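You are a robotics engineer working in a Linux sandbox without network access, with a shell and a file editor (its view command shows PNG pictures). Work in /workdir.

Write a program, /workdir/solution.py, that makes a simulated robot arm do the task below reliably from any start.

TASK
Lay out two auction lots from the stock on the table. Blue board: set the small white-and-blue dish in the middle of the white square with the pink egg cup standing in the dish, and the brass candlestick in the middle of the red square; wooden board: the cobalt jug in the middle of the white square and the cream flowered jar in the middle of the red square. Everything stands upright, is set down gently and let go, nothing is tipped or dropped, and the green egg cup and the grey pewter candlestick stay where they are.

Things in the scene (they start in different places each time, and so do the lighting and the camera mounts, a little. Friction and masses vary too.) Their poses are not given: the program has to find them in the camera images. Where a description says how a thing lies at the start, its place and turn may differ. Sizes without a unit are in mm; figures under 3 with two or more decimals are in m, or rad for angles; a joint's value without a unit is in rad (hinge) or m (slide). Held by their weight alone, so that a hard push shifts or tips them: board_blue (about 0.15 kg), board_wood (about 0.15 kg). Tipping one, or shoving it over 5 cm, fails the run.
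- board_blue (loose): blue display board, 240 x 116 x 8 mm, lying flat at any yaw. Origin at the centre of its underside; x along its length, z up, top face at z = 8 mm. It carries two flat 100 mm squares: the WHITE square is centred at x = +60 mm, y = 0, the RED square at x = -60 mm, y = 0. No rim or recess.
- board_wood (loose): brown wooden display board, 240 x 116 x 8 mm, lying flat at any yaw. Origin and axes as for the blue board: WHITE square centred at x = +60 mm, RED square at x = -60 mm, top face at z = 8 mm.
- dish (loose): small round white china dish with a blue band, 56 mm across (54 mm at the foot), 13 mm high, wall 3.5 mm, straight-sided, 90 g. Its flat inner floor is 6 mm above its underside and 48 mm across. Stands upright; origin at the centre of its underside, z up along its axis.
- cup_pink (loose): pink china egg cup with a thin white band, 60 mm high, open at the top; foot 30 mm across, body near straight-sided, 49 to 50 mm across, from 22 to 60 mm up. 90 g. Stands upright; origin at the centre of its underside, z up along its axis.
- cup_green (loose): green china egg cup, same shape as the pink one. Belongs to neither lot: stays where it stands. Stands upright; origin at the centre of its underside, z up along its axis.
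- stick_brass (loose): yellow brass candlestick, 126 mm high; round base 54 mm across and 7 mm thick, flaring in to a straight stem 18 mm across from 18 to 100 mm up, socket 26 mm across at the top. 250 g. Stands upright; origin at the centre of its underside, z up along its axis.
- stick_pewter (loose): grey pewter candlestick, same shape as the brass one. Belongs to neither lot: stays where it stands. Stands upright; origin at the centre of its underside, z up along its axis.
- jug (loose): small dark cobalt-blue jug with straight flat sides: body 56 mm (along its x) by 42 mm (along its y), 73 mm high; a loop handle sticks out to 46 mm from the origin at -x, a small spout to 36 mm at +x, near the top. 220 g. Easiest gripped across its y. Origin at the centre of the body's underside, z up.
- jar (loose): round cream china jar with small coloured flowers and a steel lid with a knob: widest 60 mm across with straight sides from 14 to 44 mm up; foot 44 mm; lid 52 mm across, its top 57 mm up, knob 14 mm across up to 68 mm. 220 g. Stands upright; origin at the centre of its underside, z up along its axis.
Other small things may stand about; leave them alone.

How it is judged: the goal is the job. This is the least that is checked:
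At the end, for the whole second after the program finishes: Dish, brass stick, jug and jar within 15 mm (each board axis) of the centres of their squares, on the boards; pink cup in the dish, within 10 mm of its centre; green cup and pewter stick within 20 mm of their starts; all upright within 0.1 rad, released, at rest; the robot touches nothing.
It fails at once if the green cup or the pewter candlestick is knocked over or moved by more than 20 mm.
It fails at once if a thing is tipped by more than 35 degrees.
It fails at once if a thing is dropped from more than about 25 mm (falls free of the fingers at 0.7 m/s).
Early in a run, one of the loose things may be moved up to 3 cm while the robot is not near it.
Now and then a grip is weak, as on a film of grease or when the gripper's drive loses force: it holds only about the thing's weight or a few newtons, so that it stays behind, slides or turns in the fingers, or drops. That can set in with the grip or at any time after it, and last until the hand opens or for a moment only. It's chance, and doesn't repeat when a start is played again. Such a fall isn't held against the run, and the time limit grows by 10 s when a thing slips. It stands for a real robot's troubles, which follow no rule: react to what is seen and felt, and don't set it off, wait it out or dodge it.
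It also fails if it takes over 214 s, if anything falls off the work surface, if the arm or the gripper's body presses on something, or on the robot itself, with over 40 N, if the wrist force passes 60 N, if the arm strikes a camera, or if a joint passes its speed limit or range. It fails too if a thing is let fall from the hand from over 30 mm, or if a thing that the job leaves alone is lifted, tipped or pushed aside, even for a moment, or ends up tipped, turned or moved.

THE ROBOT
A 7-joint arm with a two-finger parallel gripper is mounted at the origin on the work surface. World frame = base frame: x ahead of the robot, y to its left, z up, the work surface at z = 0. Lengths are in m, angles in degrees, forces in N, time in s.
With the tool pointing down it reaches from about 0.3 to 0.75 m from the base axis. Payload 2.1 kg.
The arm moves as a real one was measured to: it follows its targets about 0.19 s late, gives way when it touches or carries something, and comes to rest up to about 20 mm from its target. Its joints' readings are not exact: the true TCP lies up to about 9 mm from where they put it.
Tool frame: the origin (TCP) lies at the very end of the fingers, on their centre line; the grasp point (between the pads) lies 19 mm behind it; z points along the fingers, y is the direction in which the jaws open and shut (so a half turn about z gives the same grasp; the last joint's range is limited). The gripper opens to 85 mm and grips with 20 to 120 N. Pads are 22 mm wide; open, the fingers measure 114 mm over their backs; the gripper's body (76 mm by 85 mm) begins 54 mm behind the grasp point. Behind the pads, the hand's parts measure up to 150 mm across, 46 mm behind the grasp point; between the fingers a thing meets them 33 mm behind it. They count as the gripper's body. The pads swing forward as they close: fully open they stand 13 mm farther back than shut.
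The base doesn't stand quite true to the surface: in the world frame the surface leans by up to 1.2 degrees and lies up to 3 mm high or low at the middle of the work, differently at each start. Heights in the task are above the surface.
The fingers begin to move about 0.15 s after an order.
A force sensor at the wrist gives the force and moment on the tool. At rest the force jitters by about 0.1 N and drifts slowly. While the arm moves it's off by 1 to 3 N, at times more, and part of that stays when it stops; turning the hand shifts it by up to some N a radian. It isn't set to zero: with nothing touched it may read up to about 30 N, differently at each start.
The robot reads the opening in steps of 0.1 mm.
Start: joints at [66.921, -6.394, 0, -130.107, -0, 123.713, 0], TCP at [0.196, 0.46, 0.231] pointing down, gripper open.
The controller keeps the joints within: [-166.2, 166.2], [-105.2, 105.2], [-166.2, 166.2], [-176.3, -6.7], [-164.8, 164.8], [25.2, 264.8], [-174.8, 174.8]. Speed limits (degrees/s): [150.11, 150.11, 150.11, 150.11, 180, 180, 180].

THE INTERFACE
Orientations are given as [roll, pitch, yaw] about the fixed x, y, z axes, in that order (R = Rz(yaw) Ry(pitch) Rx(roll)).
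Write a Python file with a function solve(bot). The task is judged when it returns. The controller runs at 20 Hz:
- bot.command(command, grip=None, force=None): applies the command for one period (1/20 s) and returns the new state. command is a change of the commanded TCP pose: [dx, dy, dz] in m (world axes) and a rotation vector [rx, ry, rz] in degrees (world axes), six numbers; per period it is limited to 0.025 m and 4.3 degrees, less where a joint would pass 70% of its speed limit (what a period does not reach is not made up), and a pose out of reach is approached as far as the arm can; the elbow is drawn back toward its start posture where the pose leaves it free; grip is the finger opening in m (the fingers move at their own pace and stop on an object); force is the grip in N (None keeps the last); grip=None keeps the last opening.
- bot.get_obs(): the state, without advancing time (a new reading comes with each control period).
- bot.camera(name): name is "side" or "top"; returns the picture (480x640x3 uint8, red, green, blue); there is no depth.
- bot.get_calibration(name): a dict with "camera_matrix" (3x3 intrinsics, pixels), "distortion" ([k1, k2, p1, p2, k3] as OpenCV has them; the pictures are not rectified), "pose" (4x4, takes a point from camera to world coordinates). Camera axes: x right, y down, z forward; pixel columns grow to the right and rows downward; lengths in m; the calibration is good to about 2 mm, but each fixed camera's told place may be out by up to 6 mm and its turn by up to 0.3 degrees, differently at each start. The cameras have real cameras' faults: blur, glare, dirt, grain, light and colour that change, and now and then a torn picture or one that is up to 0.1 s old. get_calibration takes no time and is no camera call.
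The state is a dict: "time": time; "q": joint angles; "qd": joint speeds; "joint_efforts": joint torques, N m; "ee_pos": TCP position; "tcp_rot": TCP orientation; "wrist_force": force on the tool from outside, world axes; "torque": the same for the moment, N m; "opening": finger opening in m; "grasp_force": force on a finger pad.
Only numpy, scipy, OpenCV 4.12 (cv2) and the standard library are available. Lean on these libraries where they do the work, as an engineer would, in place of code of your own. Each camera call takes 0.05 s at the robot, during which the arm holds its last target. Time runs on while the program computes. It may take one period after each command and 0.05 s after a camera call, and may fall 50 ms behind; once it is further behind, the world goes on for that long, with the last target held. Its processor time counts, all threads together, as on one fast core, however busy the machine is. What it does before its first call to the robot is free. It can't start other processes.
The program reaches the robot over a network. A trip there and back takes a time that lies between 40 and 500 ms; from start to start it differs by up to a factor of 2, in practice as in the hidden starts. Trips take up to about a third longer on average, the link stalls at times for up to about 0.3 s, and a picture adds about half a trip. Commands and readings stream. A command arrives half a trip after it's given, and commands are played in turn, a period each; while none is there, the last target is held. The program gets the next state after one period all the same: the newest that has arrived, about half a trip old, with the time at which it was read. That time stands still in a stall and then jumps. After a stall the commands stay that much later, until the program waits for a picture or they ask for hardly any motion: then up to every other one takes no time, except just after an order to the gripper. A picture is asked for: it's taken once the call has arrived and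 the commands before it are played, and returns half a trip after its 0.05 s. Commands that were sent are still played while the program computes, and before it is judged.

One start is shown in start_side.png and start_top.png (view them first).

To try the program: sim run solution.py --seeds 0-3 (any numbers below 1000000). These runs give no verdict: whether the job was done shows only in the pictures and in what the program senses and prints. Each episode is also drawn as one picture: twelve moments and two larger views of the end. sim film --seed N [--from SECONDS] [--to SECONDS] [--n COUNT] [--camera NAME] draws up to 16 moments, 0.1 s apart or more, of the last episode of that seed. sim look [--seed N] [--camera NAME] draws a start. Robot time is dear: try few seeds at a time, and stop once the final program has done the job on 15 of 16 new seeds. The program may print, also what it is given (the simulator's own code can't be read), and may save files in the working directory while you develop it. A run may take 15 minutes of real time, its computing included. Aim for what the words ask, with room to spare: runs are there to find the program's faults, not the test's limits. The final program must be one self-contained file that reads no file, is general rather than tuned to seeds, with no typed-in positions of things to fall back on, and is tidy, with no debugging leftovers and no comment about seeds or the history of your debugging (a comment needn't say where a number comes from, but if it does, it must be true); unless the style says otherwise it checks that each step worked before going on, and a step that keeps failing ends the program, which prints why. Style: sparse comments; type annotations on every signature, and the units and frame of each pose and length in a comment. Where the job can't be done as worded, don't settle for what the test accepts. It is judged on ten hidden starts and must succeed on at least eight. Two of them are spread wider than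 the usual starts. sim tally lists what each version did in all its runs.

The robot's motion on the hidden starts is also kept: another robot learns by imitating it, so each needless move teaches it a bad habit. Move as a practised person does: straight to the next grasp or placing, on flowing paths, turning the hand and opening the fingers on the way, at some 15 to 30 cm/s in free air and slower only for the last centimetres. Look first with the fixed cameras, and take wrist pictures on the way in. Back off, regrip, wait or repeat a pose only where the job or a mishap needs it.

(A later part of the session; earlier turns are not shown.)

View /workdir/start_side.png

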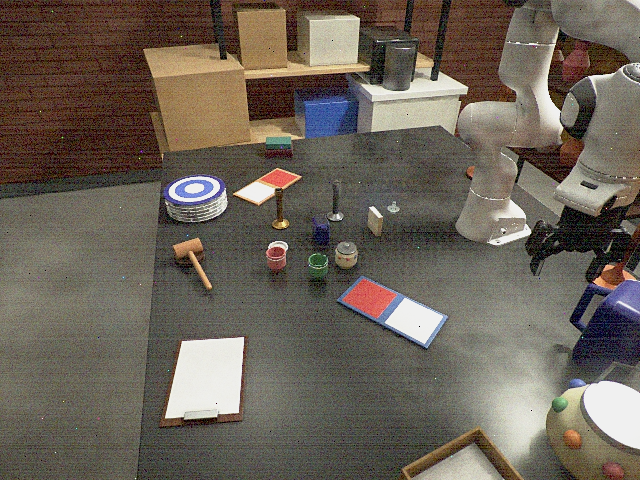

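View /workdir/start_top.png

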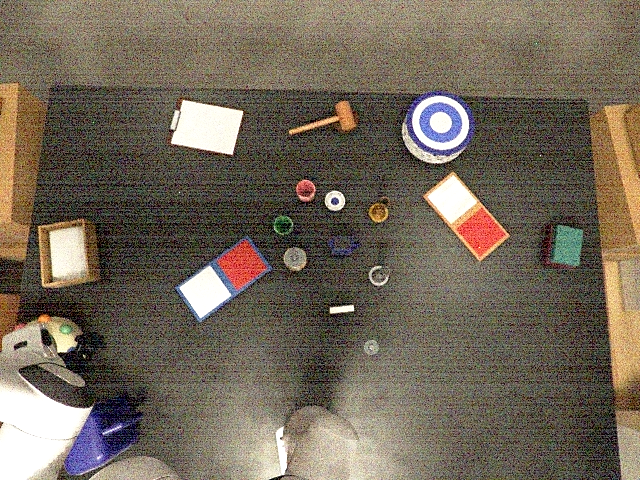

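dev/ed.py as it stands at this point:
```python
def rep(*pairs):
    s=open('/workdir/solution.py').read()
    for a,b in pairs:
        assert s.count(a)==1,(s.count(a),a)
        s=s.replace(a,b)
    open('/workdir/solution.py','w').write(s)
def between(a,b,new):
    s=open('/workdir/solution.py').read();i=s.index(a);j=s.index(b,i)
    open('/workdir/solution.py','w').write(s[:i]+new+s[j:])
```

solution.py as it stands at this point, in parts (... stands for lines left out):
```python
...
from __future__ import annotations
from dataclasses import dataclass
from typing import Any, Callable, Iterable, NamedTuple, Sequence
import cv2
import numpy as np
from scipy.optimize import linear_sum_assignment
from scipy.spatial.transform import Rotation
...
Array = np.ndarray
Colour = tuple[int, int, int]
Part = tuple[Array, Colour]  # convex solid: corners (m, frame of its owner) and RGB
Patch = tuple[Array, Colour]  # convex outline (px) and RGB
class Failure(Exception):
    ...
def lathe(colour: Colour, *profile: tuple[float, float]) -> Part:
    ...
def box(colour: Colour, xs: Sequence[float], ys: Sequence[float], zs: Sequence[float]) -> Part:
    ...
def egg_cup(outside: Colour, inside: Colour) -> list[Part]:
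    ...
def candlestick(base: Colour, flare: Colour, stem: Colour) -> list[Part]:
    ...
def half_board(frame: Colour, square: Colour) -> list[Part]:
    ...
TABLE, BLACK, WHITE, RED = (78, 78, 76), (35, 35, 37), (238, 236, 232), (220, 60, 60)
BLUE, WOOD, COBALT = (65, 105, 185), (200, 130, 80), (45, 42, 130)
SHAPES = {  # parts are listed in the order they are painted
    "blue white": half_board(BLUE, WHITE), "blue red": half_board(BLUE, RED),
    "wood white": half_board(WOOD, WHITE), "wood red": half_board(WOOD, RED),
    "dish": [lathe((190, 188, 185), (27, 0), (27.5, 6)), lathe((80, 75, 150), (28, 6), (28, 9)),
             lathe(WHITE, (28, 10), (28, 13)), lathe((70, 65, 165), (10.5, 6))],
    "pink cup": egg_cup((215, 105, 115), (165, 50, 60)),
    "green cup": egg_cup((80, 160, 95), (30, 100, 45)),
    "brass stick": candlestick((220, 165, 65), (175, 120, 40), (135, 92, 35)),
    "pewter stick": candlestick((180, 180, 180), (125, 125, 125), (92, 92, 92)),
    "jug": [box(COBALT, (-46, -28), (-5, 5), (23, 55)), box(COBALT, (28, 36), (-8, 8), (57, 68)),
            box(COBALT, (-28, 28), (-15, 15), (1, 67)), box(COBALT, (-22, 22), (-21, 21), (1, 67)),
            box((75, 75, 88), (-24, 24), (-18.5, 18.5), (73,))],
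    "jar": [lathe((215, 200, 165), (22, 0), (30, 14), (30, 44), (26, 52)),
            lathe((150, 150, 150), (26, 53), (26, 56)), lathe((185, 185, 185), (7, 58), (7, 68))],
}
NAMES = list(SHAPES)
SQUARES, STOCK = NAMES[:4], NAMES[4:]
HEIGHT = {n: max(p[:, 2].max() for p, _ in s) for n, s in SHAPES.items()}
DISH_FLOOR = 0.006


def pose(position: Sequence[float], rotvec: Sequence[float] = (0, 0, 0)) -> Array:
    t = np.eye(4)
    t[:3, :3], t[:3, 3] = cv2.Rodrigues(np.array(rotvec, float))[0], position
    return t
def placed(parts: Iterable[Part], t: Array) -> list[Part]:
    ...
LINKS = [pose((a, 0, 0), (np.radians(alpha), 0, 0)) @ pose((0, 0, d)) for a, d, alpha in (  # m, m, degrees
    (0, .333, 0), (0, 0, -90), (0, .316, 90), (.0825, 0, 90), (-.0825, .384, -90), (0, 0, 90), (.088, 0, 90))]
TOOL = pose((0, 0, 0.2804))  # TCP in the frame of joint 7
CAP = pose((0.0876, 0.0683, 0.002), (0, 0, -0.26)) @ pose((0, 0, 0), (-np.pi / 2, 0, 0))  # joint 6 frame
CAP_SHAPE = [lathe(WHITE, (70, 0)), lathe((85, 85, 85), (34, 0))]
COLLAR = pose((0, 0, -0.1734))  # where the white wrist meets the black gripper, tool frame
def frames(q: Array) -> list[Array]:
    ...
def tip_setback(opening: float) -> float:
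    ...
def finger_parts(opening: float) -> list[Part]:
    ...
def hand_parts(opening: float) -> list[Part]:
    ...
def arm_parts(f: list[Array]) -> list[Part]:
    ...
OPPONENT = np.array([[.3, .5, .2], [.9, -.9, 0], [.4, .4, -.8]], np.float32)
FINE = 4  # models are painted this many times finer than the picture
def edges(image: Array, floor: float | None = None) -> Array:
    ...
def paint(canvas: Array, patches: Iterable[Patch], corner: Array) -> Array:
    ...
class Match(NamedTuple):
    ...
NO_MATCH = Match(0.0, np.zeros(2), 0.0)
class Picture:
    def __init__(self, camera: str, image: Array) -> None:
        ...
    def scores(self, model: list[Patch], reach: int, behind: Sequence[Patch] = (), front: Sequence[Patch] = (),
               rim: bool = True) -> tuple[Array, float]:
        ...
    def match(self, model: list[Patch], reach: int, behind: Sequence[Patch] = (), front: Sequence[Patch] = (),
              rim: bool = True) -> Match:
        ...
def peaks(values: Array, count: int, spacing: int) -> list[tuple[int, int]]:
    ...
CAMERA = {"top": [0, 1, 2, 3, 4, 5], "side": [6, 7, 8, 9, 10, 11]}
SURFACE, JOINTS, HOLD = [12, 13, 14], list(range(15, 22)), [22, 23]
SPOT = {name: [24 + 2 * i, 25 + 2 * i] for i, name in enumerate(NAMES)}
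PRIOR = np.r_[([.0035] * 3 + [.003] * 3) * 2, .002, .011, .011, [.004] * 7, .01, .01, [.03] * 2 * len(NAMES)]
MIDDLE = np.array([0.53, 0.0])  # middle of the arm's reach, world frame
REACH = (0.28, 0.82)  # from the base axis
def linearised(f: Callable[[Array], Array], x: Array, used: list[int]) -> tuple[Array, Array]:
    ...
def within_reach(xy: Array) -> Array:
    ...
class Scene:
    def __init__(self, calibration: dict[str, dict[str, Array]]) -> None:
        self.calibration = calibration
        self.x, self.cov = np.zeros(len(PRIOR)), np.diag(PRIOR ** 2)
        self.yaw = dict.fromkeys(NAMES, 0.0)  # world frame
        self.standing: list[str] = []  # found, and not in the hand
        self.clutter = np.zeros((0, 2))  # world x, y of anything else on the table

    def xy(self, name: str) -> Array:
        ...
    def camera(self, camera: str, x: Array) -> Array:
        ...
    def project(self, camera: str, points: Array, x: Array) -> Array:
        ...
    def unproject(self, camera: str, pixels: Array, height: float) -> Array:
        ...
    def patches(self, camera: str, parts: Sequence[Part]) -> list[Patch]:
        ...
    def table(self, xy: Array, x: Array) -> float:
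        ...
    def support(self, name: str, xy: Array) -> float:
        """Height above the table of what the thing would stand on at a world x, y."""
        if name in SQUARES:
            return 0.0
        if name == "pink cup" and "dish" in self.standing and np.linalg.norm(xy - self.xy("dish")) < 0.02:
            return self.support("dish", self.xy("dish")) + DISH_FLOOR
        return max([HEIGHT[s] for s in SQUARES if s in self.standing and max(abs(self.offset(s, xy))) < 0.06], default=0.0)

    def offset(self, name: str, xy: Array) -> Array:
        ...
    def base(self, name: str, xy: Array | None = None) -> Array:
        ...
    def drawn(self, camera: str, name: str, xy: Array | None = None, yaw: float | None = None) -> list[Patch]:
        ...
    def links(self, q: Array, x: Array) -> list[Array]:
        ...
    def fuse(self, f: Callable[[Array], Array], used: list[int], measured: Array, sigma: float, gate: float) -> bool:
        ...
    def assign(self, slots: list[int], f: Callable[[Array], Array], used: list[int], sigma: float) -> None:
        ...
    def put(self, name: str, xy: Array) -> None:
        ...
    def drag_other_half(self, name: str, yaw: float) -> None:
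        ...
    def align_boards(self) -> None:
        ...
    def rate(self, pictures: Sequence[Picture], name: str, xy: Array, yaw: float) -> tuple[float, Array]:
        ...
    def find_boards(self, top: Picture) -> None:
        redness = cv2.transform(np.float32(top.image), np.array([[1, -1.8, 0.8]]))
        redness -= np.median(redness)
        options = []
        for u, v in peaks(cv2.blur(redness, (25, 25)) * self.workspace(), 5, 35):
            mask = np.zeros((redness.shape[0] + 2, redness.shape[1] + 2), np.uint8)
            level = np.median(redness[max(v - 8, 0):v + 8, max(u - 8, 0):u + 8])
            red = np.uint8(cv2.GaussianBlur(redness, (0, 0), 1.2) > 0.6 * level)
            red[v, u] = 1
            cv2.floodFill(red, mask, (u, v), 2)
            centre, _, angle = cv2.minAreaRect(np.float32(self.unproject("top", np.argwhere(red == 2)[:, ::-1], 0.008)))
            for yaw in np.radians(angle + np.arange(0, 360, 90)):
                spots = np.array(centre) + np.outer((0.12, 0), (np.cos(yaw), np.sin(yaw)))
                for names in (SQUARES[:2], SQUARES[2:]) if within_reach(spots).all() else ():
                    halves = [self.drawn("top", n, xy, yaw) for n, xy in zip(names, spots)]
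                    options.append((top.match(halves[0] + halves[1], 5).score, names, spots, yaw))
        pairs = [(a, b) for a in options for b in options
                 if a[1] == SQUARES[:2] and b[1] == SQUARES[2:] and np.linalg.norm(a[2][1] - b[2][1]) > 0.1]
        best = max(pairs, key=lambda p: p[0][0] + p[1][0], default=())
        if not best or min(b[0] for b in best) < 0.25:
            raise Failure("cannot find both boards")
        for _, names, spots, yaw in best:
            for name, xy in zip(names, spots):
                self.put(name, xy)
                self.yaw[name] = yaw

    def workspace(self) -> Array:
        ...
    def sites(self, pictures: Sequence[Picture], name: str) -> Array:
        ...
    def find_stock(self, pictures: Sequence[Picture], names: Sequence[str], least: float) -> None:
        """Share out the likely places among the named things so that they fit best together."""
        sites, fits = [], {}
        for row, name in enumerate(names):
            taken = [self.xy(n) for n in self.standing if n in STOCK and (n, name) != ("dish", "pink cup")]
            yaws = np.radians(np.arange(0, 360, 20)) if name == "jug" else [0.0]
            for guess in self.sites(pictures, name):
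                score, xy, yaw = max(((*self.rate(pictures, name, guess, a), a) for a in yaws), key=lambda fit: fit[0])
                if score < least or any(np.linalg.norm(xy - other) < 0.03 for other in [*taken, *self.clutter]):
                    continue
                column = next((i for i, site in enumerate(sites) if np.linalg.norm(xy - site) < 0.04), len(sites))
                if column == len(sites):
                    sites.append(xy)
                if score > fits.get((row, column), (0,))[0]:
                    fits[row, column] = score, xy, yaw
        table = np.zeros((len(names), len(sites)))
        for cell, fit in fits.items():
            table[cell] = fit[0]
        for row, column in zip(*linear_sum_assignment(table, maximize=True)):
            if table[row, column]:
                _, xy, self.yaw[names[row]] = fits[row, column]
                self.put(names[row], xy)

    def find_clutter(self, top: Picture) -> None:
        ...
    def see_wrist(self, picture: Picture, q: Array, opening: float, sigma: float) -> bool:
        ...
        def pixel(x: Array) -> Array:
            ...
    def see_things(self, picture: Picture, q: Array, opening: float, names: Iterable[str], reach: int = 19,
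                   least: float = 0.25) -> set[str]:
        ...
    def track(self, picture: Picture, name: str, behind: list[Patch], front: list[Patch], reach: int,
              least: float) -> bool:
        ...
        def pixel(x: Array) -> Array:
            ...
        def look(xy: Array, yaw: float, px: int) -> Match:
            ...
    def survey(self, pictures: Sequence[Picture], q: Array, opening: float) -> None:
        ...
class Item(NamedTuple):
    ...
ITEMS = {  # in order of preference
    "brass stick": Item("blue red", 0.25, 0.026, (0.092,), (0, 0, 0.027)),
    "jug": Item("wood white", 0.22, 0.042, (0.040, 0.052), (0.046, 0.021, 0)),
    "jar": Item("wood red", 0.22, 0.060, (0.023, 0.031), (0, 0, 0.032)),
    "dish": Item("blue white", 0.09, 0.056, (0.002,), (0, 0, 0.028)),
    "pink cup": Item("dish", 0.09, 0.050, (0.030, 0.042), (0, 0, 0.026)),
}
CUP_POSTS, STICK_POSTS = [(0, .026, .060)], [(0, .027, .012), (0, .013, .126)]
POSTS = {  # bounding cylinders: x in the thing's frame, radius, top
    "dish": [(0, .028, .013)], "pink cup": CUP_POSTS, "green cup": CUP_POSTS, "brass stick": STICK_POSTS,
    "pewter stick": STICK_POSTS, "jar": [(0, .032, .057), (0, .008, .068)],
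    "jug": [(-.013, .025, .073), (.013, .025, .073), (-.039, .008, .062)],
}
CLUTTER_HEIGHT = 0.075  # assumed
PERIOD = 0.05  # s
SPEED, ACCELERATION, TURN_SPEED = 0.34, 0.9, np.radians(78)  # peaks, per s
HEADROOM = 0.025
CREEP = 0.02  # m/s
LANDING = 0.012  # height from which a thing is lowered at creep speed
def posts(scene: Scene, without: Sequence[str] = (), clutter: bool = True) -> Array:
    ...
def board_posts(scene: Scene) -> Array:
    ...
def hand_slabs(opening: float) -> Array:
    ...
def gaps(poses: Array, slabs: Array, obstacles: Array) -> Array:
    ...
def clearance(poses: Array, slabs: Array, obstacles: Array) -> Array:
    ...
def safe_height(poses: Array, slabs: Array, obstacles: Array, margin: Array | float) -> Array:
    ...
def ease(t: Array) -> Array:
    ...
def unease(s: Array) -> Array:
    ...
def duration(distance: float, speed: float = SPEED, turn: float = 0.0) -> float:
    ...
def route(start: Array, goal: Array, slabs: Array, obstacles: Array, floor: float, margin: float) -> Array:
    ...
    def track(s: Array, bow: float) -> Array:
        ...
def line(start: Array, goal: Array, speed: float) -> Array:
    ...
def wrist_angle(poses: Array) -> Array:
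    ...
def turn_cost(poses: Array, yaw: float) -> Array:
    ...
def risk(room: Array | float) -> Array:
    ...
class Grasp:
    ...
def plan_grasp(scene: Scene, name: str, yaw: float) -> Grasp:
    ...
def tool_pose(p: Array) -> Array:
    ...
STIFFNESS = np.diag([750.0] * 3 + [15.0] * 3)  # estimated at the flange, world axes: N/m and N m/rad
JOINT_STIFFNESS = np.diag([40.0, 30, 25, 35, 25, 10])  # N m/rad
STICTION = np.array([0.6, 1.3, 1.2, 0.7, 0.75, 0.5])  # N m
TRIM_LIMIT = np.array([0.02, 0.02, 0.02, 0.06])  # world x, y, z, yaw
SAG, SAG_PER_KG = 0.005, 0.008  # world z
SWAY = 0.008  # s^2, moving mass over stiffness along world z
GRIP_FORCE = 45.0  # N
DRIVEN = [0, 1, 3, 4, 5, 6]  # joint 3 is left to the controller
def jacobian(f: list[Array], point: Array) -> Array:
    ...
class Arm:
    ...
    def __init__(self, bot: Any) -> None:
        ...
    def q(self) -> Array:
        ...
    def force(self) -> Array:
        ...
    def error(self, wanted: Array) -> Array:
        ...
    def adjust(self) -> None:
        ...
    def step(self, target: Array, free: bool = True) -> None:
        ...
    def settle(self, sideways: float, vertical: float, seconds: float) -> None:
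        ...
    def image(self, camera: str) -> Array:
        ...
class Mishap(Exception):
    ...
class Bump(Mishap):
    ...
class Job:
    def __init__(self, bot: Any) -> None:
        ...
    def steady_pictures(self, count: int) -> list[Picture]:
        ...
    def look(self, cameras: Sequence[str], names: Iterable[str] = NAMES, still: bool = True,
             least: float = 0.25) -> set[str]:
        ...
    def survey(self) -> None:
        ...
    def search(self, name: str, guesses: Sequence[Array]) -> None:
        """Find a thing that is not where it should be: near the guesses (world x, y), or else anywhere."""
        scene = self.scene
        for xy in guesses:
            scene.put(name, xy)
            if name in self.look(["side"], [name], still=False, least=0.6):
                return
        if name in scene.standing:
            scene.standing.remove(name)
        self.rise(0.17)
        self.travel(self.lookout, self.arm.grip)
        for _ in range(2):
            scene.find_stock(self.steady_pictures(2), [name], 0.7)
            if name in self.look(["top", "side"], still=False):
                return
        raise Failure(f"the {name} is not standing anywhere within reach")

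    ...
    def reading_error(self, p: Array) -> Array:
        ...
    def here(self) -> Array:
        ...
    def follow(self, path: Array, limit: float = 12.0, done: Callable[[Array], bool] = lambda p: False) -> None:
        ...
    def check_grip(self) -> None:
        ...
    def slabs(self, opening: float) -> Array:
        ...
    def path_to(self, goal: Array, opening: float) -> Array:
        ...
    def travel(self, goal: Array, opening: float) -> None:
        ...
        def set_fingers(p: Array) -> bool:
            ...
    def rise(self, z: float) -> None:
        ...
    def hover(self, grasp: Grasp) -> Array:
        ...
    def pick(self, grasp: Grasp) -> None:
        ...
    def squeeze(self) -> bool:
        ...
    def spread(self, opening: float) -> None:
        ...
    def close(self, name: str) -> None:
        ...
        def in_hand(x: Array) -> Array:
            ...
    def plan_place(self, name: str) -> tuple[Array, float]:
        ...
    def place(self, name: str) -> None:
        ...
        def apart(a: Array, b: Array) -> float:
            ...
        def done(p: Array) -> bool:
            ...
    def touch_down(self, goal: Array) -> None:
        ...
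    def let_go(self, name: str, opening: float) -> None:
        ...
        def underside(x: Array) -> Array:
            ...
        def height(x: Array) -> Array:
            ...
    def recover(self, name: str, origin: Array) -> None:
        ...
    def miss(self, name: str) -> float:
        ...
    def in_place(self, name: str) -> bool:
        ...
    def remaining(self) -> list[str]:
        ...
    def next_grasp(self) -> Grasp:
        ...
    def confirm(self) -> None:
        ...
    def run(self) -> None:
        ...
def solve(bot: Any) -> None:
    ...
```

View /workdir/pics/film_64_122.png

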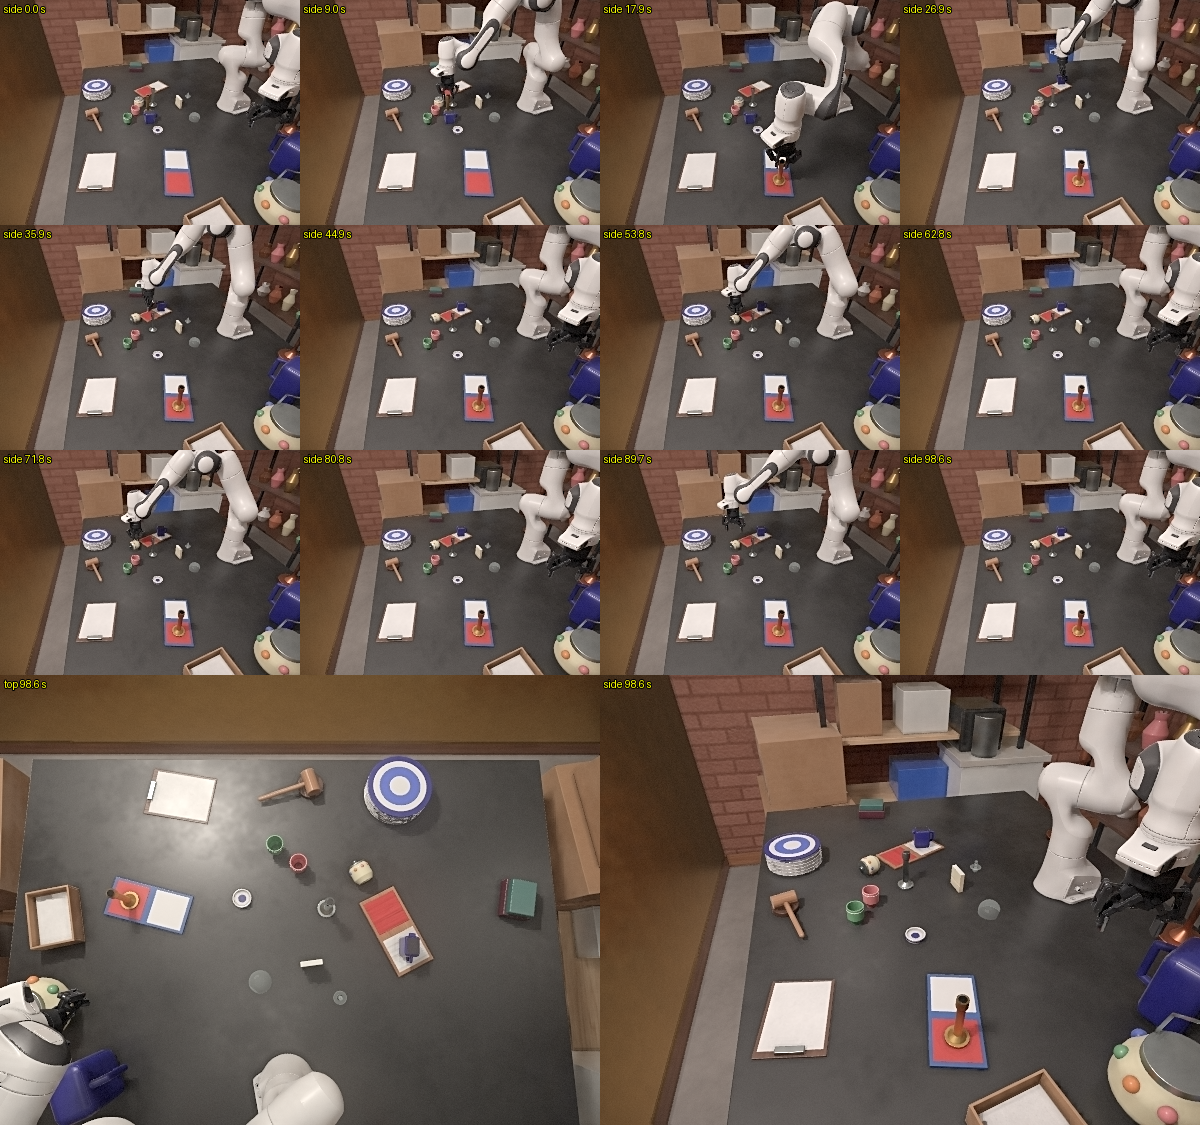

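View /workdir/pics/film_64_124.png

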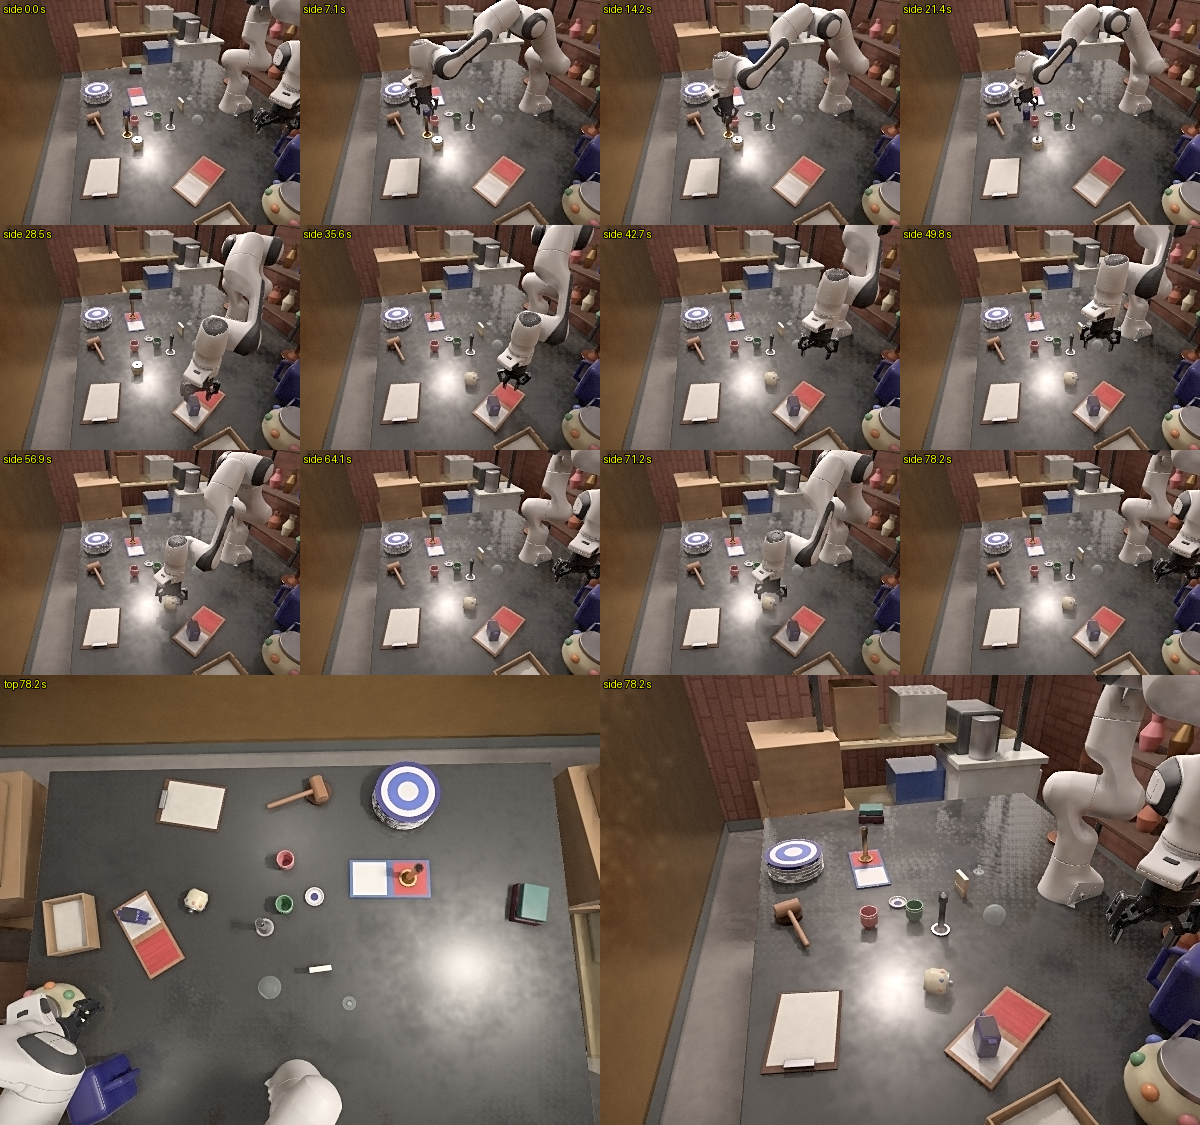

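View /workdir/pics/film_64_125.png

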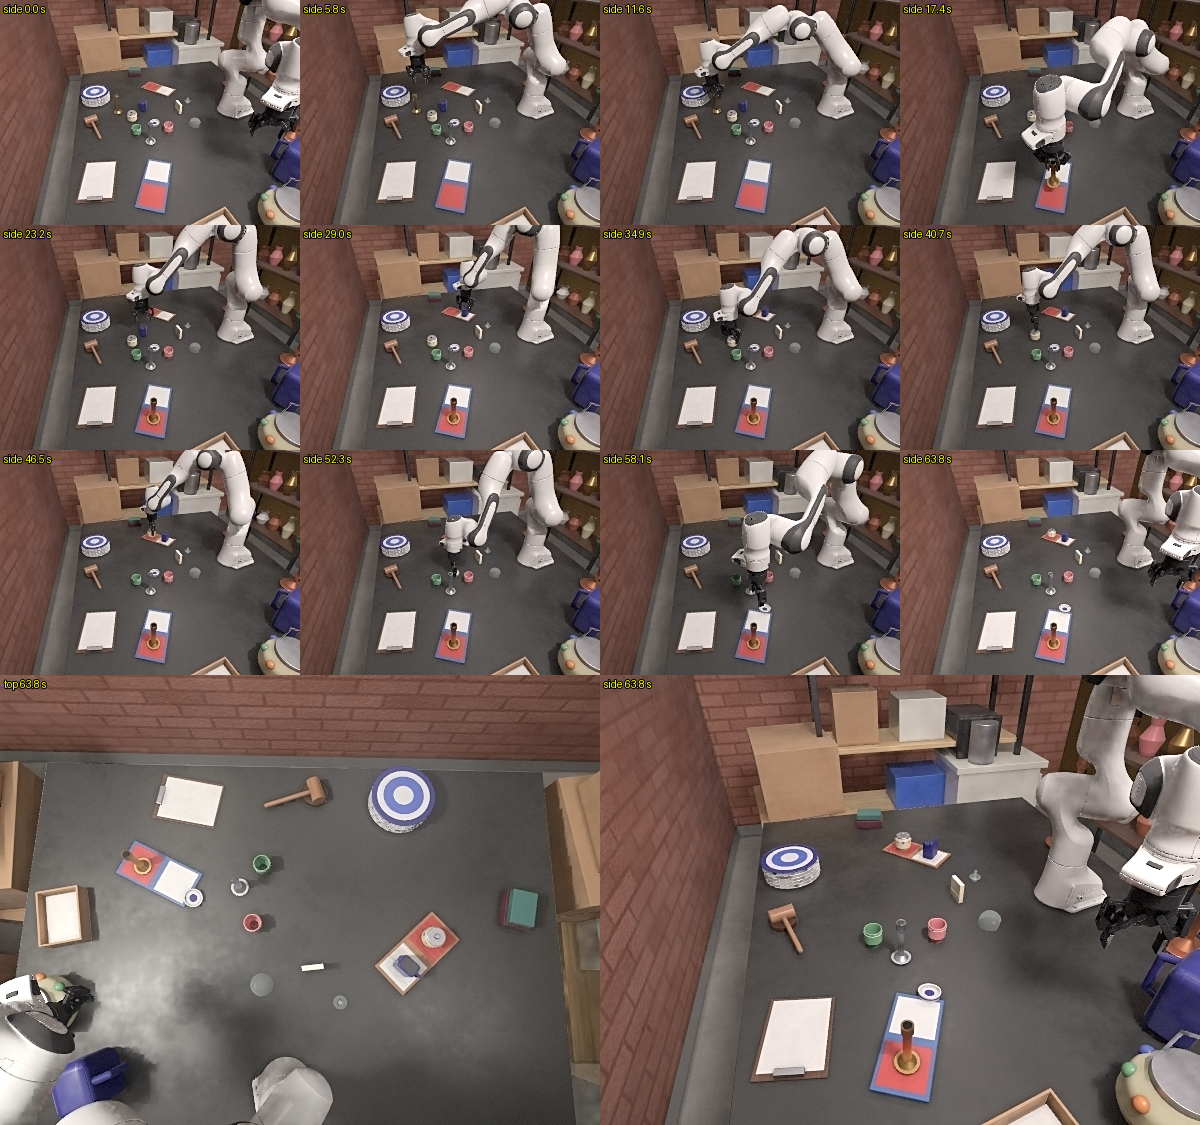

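```bash
cd /workdir; python3 - <<'E'
import sys;sys.path.insert(0,'dev')
from ed import *
rep(("""        return max([HEIGHT[s] for s in SQUARES if s in self.standing and max(abs(self.offset(s, xy))) < 0.06], default=0.0)
""","""        overhang = 0.024 if name == "dish" else 0.001  # a dish may lean on a board's edge
        gap = [np.linalg.norm(np.maximum(abs(self.offset(s, xy)) - 0.06, 0)) for s in SQUARES if s in self.standing]
        return BOARD if min(gap, default=1) < overhang else 0.0
"""),("DISH_FLOOR = 0.006","BOARD, DISH_FLOOR = 0.008, 0.006"),("[:, ::-1], 0.008)))","[:, ::-1], BOARD)))"),
("""                _, xy, self.yaw[names[row]] = fits[row, column]
""","""                score, xy, self.yaw[names[row]] = fits[row, column]
                self.first_fit.setdefault(names[row], score)
"""),
("        self.clutter = np.zeros((0, 2))  #","        self.first_fit: dict[str, float] = {}  # each thing's score when first found, upright\n        self.clutter = np.zeros((0, 2))  #"),
("[name], 0.7)","[name], 0.72 * scene.first_fit[name])"),
("is not standing anywhere within reach","has toppled or is out of reach"))
E
python3 - <<'E'
import sys;sys.path.insert(0,'.')
import pickle,glob
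from solution import *
for f in sorted(glob.glob('logs/*'))[-4:]:
    d=pickle.load(open(f,'rb'));P=d['pics'];sc=Scene(d['cal'])
    mk=lambda Q:[Picture(c,np.uint8(np.mean([p[1] for p in Q if p[0]==c],0))) for c in('top','side')]
    sc.survey(mk(P[:4]),np.radians(P[0][2]['q']),.085);ff=sc.first_fit
    for n,t0,t1,k,a in d['ev']:
        Q=[p for p in P if p[3]==k]
        if n=='search' and len(Q)>=6:
            sc.x,sc.yaw,sc.standing=Q[0][4].copy(),dict(Q[0][5]),list(Q[0][6]);sc.first_fit={};sc.find_stock(mk(Q[:4]),[a[0]],.3);print(f,a[0],sc.first_fit.get(a[0],0)/ff[a[0]])
E
sed -n '/^class Job/,$p' solution.py
```

```text
logs/1799222503_8901.pkl dish 0.6612254120159031
logs/1799222539_68696.pkl jar 0.8919641339916355
logs/1799222539_68696.pkl jar 0.8706107087085655
logs/1799222539_68696.pkl jar 0.861011218420905
logs/1799222539_68696.pkl jar 0.8504760581241484
logs/1799222542_8503.pkl jar 0.6996595860566449
logs/1799222555_83459.pkl jar 0.7515456412537361
logs/1799222555_83459.pkl jar 0.728149544697018
logs/1799222555_83459.pkl jar 0.727463732351418
logs/1799222555_83459.pkl jar 0.7271826193187366
class Job:
    def __init__(self, bot: Any) -> None:
        self.arm = Arm(bot)
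        self.scene = Scene({camera: bot.get_calibration(camera) for camera in CAMERA})
        self.lookout = self.arm.target.copy()  # a pose that hides nothing: world x, y, z, yaw
        self.attempts = dict.fromkeys(ITEMS, 0)
        self.unseen: set[str] = set()  # let go, and not seen since
        self.held: str | None = None
        self.held_yaw = 0.0  # of the held thing, relative to the hand
        self.feeble = 0  # periods for which the pads have pressed weakly on the held thing
        self.calibrated = False
        self.free_force = self.arm.force  # N, world axes, with nothing touched

    # ---- looking

    def steady_pictures(self, count: int) -> list[Picture]:
        """Top and side pictures, each averaged over several."""
        stacks, times = {camera: [] for camera in CAMERA}, []
        for _ in range(count):
            for camera, stack in stacks.items():
                stack.append(self.arm.image(camera))
                times.append(self.arm.obs["time"])
        trip = (np.median(np.diff(times)) - PERIOD) / 1.5
        self.arm.least_lag = int(np.clip(round((trip + 0.19) / PERIOD), 6, 18))
        return [Picture(camera, np.uint8(np.mean(stack, 0))) for camera, stack in stacks.items()]

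    def look(self, cameras: Sequence[str], names: Iterable[str] = NAMES, still: bool = True,
             least: float = 0.25) -> set[str]:
        """Update the named things, and with the arm still, the calibration too."""
        shots = [(camera, self.arm.image(camera), self.arm.q, self.arm.obs["opening"]) for camera in cameras]
        seen = set()
        for camera, image, q, opening in shots:
            picture = Picture(camera, image)
            if still:
                self.scene.see_wrist(picture, q, opening, 0.6)
            seen |= self.scene.see_things(picture, q, opening, names, least=least)
        self.unseen -= seen
        return seen

    def survey(self) -> None:
        for _ in range(3):
            pictures = self.steady_pictures(2)
            self.scene.survey(pictures, self.arm.q, self.arm.obs["opening"])
            missing = [name for name in NAMES if name not in self.scene.standing]
            if not missing:
                return
        raise Failure(f"cannot find: {', '.join(missing)}")

    def search(self, name: str, guesses: Sequence[Array]) -> None:
        """Find a thing that is not where it should be: near the guesses (world x, y), or else anywhere."""
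        scene = self.scene
        for xy in guesses:
            scene.put(name, xy)
            if name in self.look(["side"], [name], still=False, least=0.6):
                return
        if name in scene.standing:
            scene.standing.remove(name)
        self.rise(0.17)
        self.travel(self.lookout, self.arm.grip)
        for _ in range(2):
            scene.find_stock(self.steady_pictures(2), [name], 0.72 * scene.first_fit[name])
            if name in self.look(["top", "side"], still=False):
                return
        raise Failure(f"the {name} has toppled or is out of reach")

    # ---- moving in the world frame

    def reading_error(self, p: Array) -> Array:
        """True minus read x, y, z, yaw of the TCP at about this pose."""
        q, wanted = self.arm.q, tool_pose(p)
        for _ in range(5):
            f = frames(q)
            turn = Rotation.from_matrix(wanted[:3, :3] @ f[7][:3, :3].T).as_rotvec()
            twist = np.r_[p[:3] - f[7][:3, 3], turn]
            q[DRIVEN] += np.clip(np.linalg.lstsq(jacobian(f, f[7][:3, 3]), twist, rcond=0.02)[0], -0.7, 0.7)
        return np.r_[(self.scene.links(q, self.scene.x)[7] - frames(q)[7])[:3, 3], 0]

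    def here(self) -> Array:
        """World x, y, z, yaw that the TCP has been sent to."""
        return self.arm.target + self.reading_error(self.arm.target)

    def follow(self, path: Array, limit: float = 12.0, done: Callable[[Array], bool] = lambda p: False) -> None:
        """Play a world path that starts `here`, watching the grip and the force (N), until `done` at a pose."""
        arm, rest = self.arm, self.arm.force
        first, last = self.reading_error(arm.target), self.reading_error(path[-1])
        for i, p in enumerate(path):
            arm.step(p - first - (last - first) * (i + 1) / len(path))
            self.check_grip()
            if min(np.linalg.norm(arm.force - rest), np.linalg.norm(arm.force - self.free_force)) > limit:
                arm.step(arm.target - arm.error(arm.target) * (0, 0, 1, 0), free=False)
                raise Bump("bumped into something")
            if done(p):
                return

    def check_grip(self) -> None:
        if self.held:
            self.feeble += self.arm.obs["grasp_force"] < 0.55 * GRIP_FORCE
            if self.arm.obs["opening"] < 0.008:
                raise Mishap("it slipped out of the fingers")

    def slabs(self, opening: float) -> Array:
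        """The hand and what it holds, in the form of `hand_slabs`."""
        if not self.held:
            return hand_slabs(opening)
        return np.vstack([hand_slabs(opening), (*ITEMS[self.held].outline, -self.scene.x[HOLD[1]])])

    def path_to(self, goal: Array, opening: float) -> Array:
        """Route from here to a world x, y, z, yaw."""
        start, slabs = self.here(), self.slabs(opening)
        floor = max(self.scene.table(p[:2], self.scene.x) for p in (start, goal)) + 0.014 + HEADROOM - slabs[:, 3].min()
        return route(start, goal, slabs, posts(self.scene), floor, 0.022 if self.held else 0.035)

    def travel(self, goal: Array, opening: float) -> None:
        """Go to a world x, y, z, yaw with an empty hand, and set the opening once the hand is up."""
        path = self.path_to(goal, max(self.arm.grip, opening))

        def set_fingers(p: Array) -> bool:
            if p[2] > path[:, 2].max() - 0.01:
                self.arm.grip = opening
            return False

        self.follow(path, done=set_fingers)

    def rise(self, z: float) -> None:
        """Straight up to a world z."""
        start = self.here()
        if z > start[2]:
            self.follow(line(start, np.r_[start[:2], z, start[3]], 0.2), limit=40)

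    # ---- picking and placing

    def hover(self, grasp: Grasp) -> Array:
        """World x, y, z, yaw above a grasp, clear of the thing and its neighbours."""
        p = grasp.pose.copy()
        p[2] = safe_height(p[None], hand_slabs(grasp.opening), posts(self.scene), 0.03)[0]
        return p

    def pick(self, grasp: Grasp) -> None:
        arm, scene, name = self.arm, self.scene, grasp.name
        self.travel(self.hover(grasp), grasp.opening)
        if self.calibrated:
            self.look(["side"], still=False)
        else:
            arm.settle(0.004, 0.006, 0.4)
            self.look(["top", "side"])
            self.calibrated = True
        self.free_force = arm.force
        grasp = plan_grasp(scene, name, grasp.pose[3])
        if grasp.room < 0.001:
            raise Mishap("no room for the fingers")
        start = self.here()
        arm.grip = grasp.opening
        if np.hypot(*(grasp.pose - start)[:2]) > 0.012 or abs(grasp.pose[3] - start[3]) > 0.2:
            self.travel(self.hover(grasp), grasp.opening)
            start = self.here()
        path = line(start, grasp.pose, 0.14)
        across = ease(np.arange(1, len(path) + 1) / min(7, len(path)))
        path[:, [0, 1, 3]] = (start + np.outer(across, grasp.pose - start))[:, [0, 1, 3]]
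        self.follow(path, limit=7)
        arm.settle(0.0025, 0.0015 if name == "dish" else 0.005, 1.2)
        self.close(name)

    def squeeze(self) -> bool:
        """Close the fingers, looking at the boards meanwhile; true if they press firmly."""
        arm = self.arm
        arm.grip = 0.0
        arm.step(arm.target, free=False)
        self.look(["top"], [n for n in NAMES if n in SQUARES or n in self.unseen])
        for _ in range(arm.least_lag + 14):
            before = arm.obs
            arm.step(arm.target, free=False)
            stopped = arm.obs["time"] > before["time"] and before["opening"] - arm.obs["opening"] < 0.002
            if stopped and arm.obs["grasp_force"] > GRIP_FORCE / 2:
                return True
        return False

    def spread(self, opening: float) -> None:
        """Open the fingers and wait for them."""
        self.arm.grip = opening
        for _ in range(40):
            if self.arm.obs["opening"] > opening - 0.008:
                return
            self.arm.step(self.arm.target, free=False)
        raise Failure("the fingers do not open")

    def close(self, name: str) -> None:
        arm, scene, opening = self.arm, self.scene, self.arm.grip
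        scene.standing.remove(name)
        firm = self.squeeze()
        if not firm and arm.obs["opening"] > 0.008:
            print(f"{name}: weak grip, gripping again")
            self.spread(opening)
            firm = self.squeeze()
        if not firm or abs(arm.obs["opening"] - ITEMS[name].width) > 0.005:
            scene.standing.append(name)
            raise Mishap(f"bad grip, {1000 * arm.obs['opening']:.0f} mm at {arm.obs['grasp_force']:.0f} N")
        q, support = arm.q, scene.support(name, scene.xy(name))

        def in_hand(x: Array) -> Array:
            xy = x[SPOT[name]]
            return np.linalg.solve(scene.links(q, x)[7], np.r_[xy, scene.table(xy, x) + support, 1])[[0, 2]]

        scene.assign(HOLD, in_hand, SURFACE + JOINTS + SPOT[name], 0.0008)
        self.held, self.held_yaw = name, np.pi * round((scene.yaw[name] - arm.target[3]) / np.pi)
        self.feeble, arm.load = 0, ITEMS[name].mass

    def plan_place(self, name: str) -> tuple[Array, float]:
        """World x, y, z, yaw of the TCP when the held thing stands on its goal, and the opening to let go with."""
        scene, item, yaw = self.scene, ITEMS[name], self.arm.target[3]
        opening, yaws = min(item.width + 0.024, 0.085), yaw + np.radians(np.arange(-180, 180, 5))
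        out, down = scene.x[HOLD]
        poses = np.c_[scene.base(name, scene.xy(item.goal)) + np.c_[-out * np.cos(yaws), -out * np.sin(yaws),
                                                                   np.full(len(yaws), down)], yaws]
        room = clearance(poses, self.slabs(opening), posts(scene, [item.goal], clutter=False))
        cost = 2 * risk(room - 0.006) + 0.1 * risk(clearance(poses, hand_slabs(opening), posts(scene, [item.goal])))
        i = np.argmin(cost + turn_cost(poses, yaw))
        if room[i] < 0:
            raise Failure(f"no room to set the {name} down")
        return poses[i], opening

    def place(self, name: str) -> None:
        """Carry the held thing to its goal, or put it back if the grip weakens as it is lifted."""
        origin, (goal, opening) = self.here(), self.plan_place(name)

        def apart(a: Array, b: Array) -> float:
            return float(np.hypot(*(a - b)[:2]))

        def done(p: Array) -> bool:
            if self.feeble >= 2:
                return apart(p, origin) < 0.02 or apart(p, goal) < 0.001 and p[2] < goal[2] + 3 * LANDING
            return apart(p, goal) < 0.0005 and abs(p[2] - goal[2] - LANDING) < 0.0015

        for _ in range(3):
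            try:
                self.follow(self.path_to(goal + (0, 0, LANDING, 0), ITEMS[name].width), done=done)
                break
            except Bump:
                if apart(self.here(), goal) < 0.005:  # it hangs lower than it was gripped
                    break
                self.rise(self.here()[2] + 0.04)
        else:
            raise Failure(f"the way is blocked for the {name}")
        if apart(self.here(), goal) > 0.005:
            print(f"{name}: the grip weakened, setting it back down")
            goal = origin
            self.follow(line(self.here(), goal + (0, 0, LANDING / 2, 0), 0.12), limit=25)
        self.touch_down(goal)
        self.let_go(name, opening)

    def touch_down(self, goal: Array) -> None:
        """Lower slowly until the held thing bears on what is under it; `goal` is the expected world x, y, z, yaw."""
        arm, bearing = self.arm, 0
        goal = goal - self.reading_error(goal)
        while arm.target[2] > goal[2] - 0.035:
            before, height = arm.obs, arm.obs["ee_pos"][2] - goal[2]
            arm.step(np.r_[goal[:2], arm.target[2] - CREEP * PERIOD, goal[3]], free=arm.target[2] > goal[2] + 0.001)
            self.check_grip()
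            if arm.obs["time"] == before["time"]:
                continue
            push = arm.forces[-1][2] - min(np.median(arm.forces[-26:-6], 0)[2], self.free_force[2] + 2)
            bearing = bearing + 1 if push > 3 and before["ee_pos"][2] - arm.obs["ee_pos"][2] < 0.0005 else 0
            sliding = height < -0.008  # it stands, and the pads slide down it
            if sliding or bearing >= 4 or height < 0.004 and (push > 4.5 or bearing):
                return
        raise Failure(f"felt nothing under the {self.held}")

    def let_go(self, name: str, opening: float) -> None:
        arm, scene = self.arm, self.scene
        q = arm.q

        def underside(x: Array) -> Array:
            return (scene.links(q, x)[7] @ (x[HOLD[0]], 0, x[HOLD[1]], 1))[:3]

        def height(x: Array) -> Array:
            return underside(x)[2:] - scene.table(underside(x)[:2], x)

        support = scene.support(name, underside(scene.x)[:2])
        scene.fuse(height, SURFACE + JOINTS + HOLD, np.array([support]), 0.0012, 3)
        scene.assign(SPOT[name], lambda x: underside(x)[:2], JOINTS + HOLD, 0.002)
        scene.yaw[name] = arm.target[3] + self.held_yaw
        self.held, arm.grip, arm.load = None, opening, 0.0
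        arm.step(np.r_[arm.target[:2], arm.obs["ee_pos"][2] - 0.001, arm.target[3]], free=False)
        self.look(["top"], [n for n in NAMES if n != name])
        self.spread(opening)
        scene.standing.append(name)
        self.unseen.add(name)

    def recover(self, name: str, origin: Array) -> None:
        """Get the hand free after a mishap and find the thing, last seen at the world x, y `origin`."""
        arm, scene = self.arm, self.scene
        guesses = [origin]
        if self.held and arm.obs["opening"] > 0.008:
            raise Failure(f"cannot set the {name} down")
        if self.held:
            guesses.append(np.array(arm.obs["ee_pos"][:2]))
        self.held, arm.load = None, 0.0
        if arm.grip == 0:
            self.spread(min(ITEMS[name].width + 0.024, 0.085))
        self.rise(scene.base(name, origin)[2] + HEIGHT[name] + 2 * HEADROOM)
        self.search(name, guesses)

    # ---- the whole

    def miss(self, name: str) -> float:
        """Distance from the centre of its goal."""
        return float(np.linalg.norm(self.scene.xy(name) - self.scene.xy(ITEMS[name].goal)))

    def in_place(self, name: str) -> bool:
        if name == "pink cup":
            return self.miss(name) < 0.0085
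        return max(abs(self.scene.offset(ITEMS[name].goal, self.scene.xy(name)))) < 0.0115

    def remaining(self) -> list[str]:
        covered = self.miss("pink cup") < 0.02
        return [n for n in ITEMS if not self.in_place(n) and not (n == "dish" and covered)]

    def next_grasp(self) -> Grasp:
        todo = self.remaining()
        grasps = [plan_grasp(self.scene, n, self.arm.target[3]) for n in todo if ITEMS[n].goal not in todo]
        return next((g for g in grasps if g.room > 0.012), max(grasps, key=lambda g: g.room))

    def confirm(self) -> None:
        """Draw the hand away and see that what was let go stands there."""
        top = max(self.scene.base(n)[2] + HEIGHT[n] for n in self.unseen)
        self.rise(top + 2 * HEADROOM)
        self.look(["side"], still=False)
        for name in sorted(self.unseen):
            self.search(name, [self.scene.xy(name)])

    def run(self) -> None:
        self.survey()
        while self.remaining() or self.unseen:
            if not self.remaining():
                self.confirm()
                continue
            grasp = self.next_grasp()
            name = grasp.name
            if grasp.room < 0.001:
                raise Failure(f"no room for the fingers around the {name}")
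            if self.attempts[name] == 4:
                raise Failure(f"the {name} is not in place after four tries")
            self.attempts[name] += 1
            try:
                self.pick(grasp)
                self.place(name)
            except Mishap as mishap:
                print(f"{name}: {mishap}")
                self.recover(name, self.scene.xy(name))
        if not self.in_place("dish"):
            raise Failure("the dish is off the centre of its square")


def solve(bot: Any) -> None:
    job = Job(bot)
    try:
        job.run()
    except (Failure, Mishap) as failure:
        print(f"Stopped: {failure}")
    else:
        print("Done; mm off centre:", ", ".join(f"{name} {1000 * job.miss(name):.0f}" for name in ITEMS))
```

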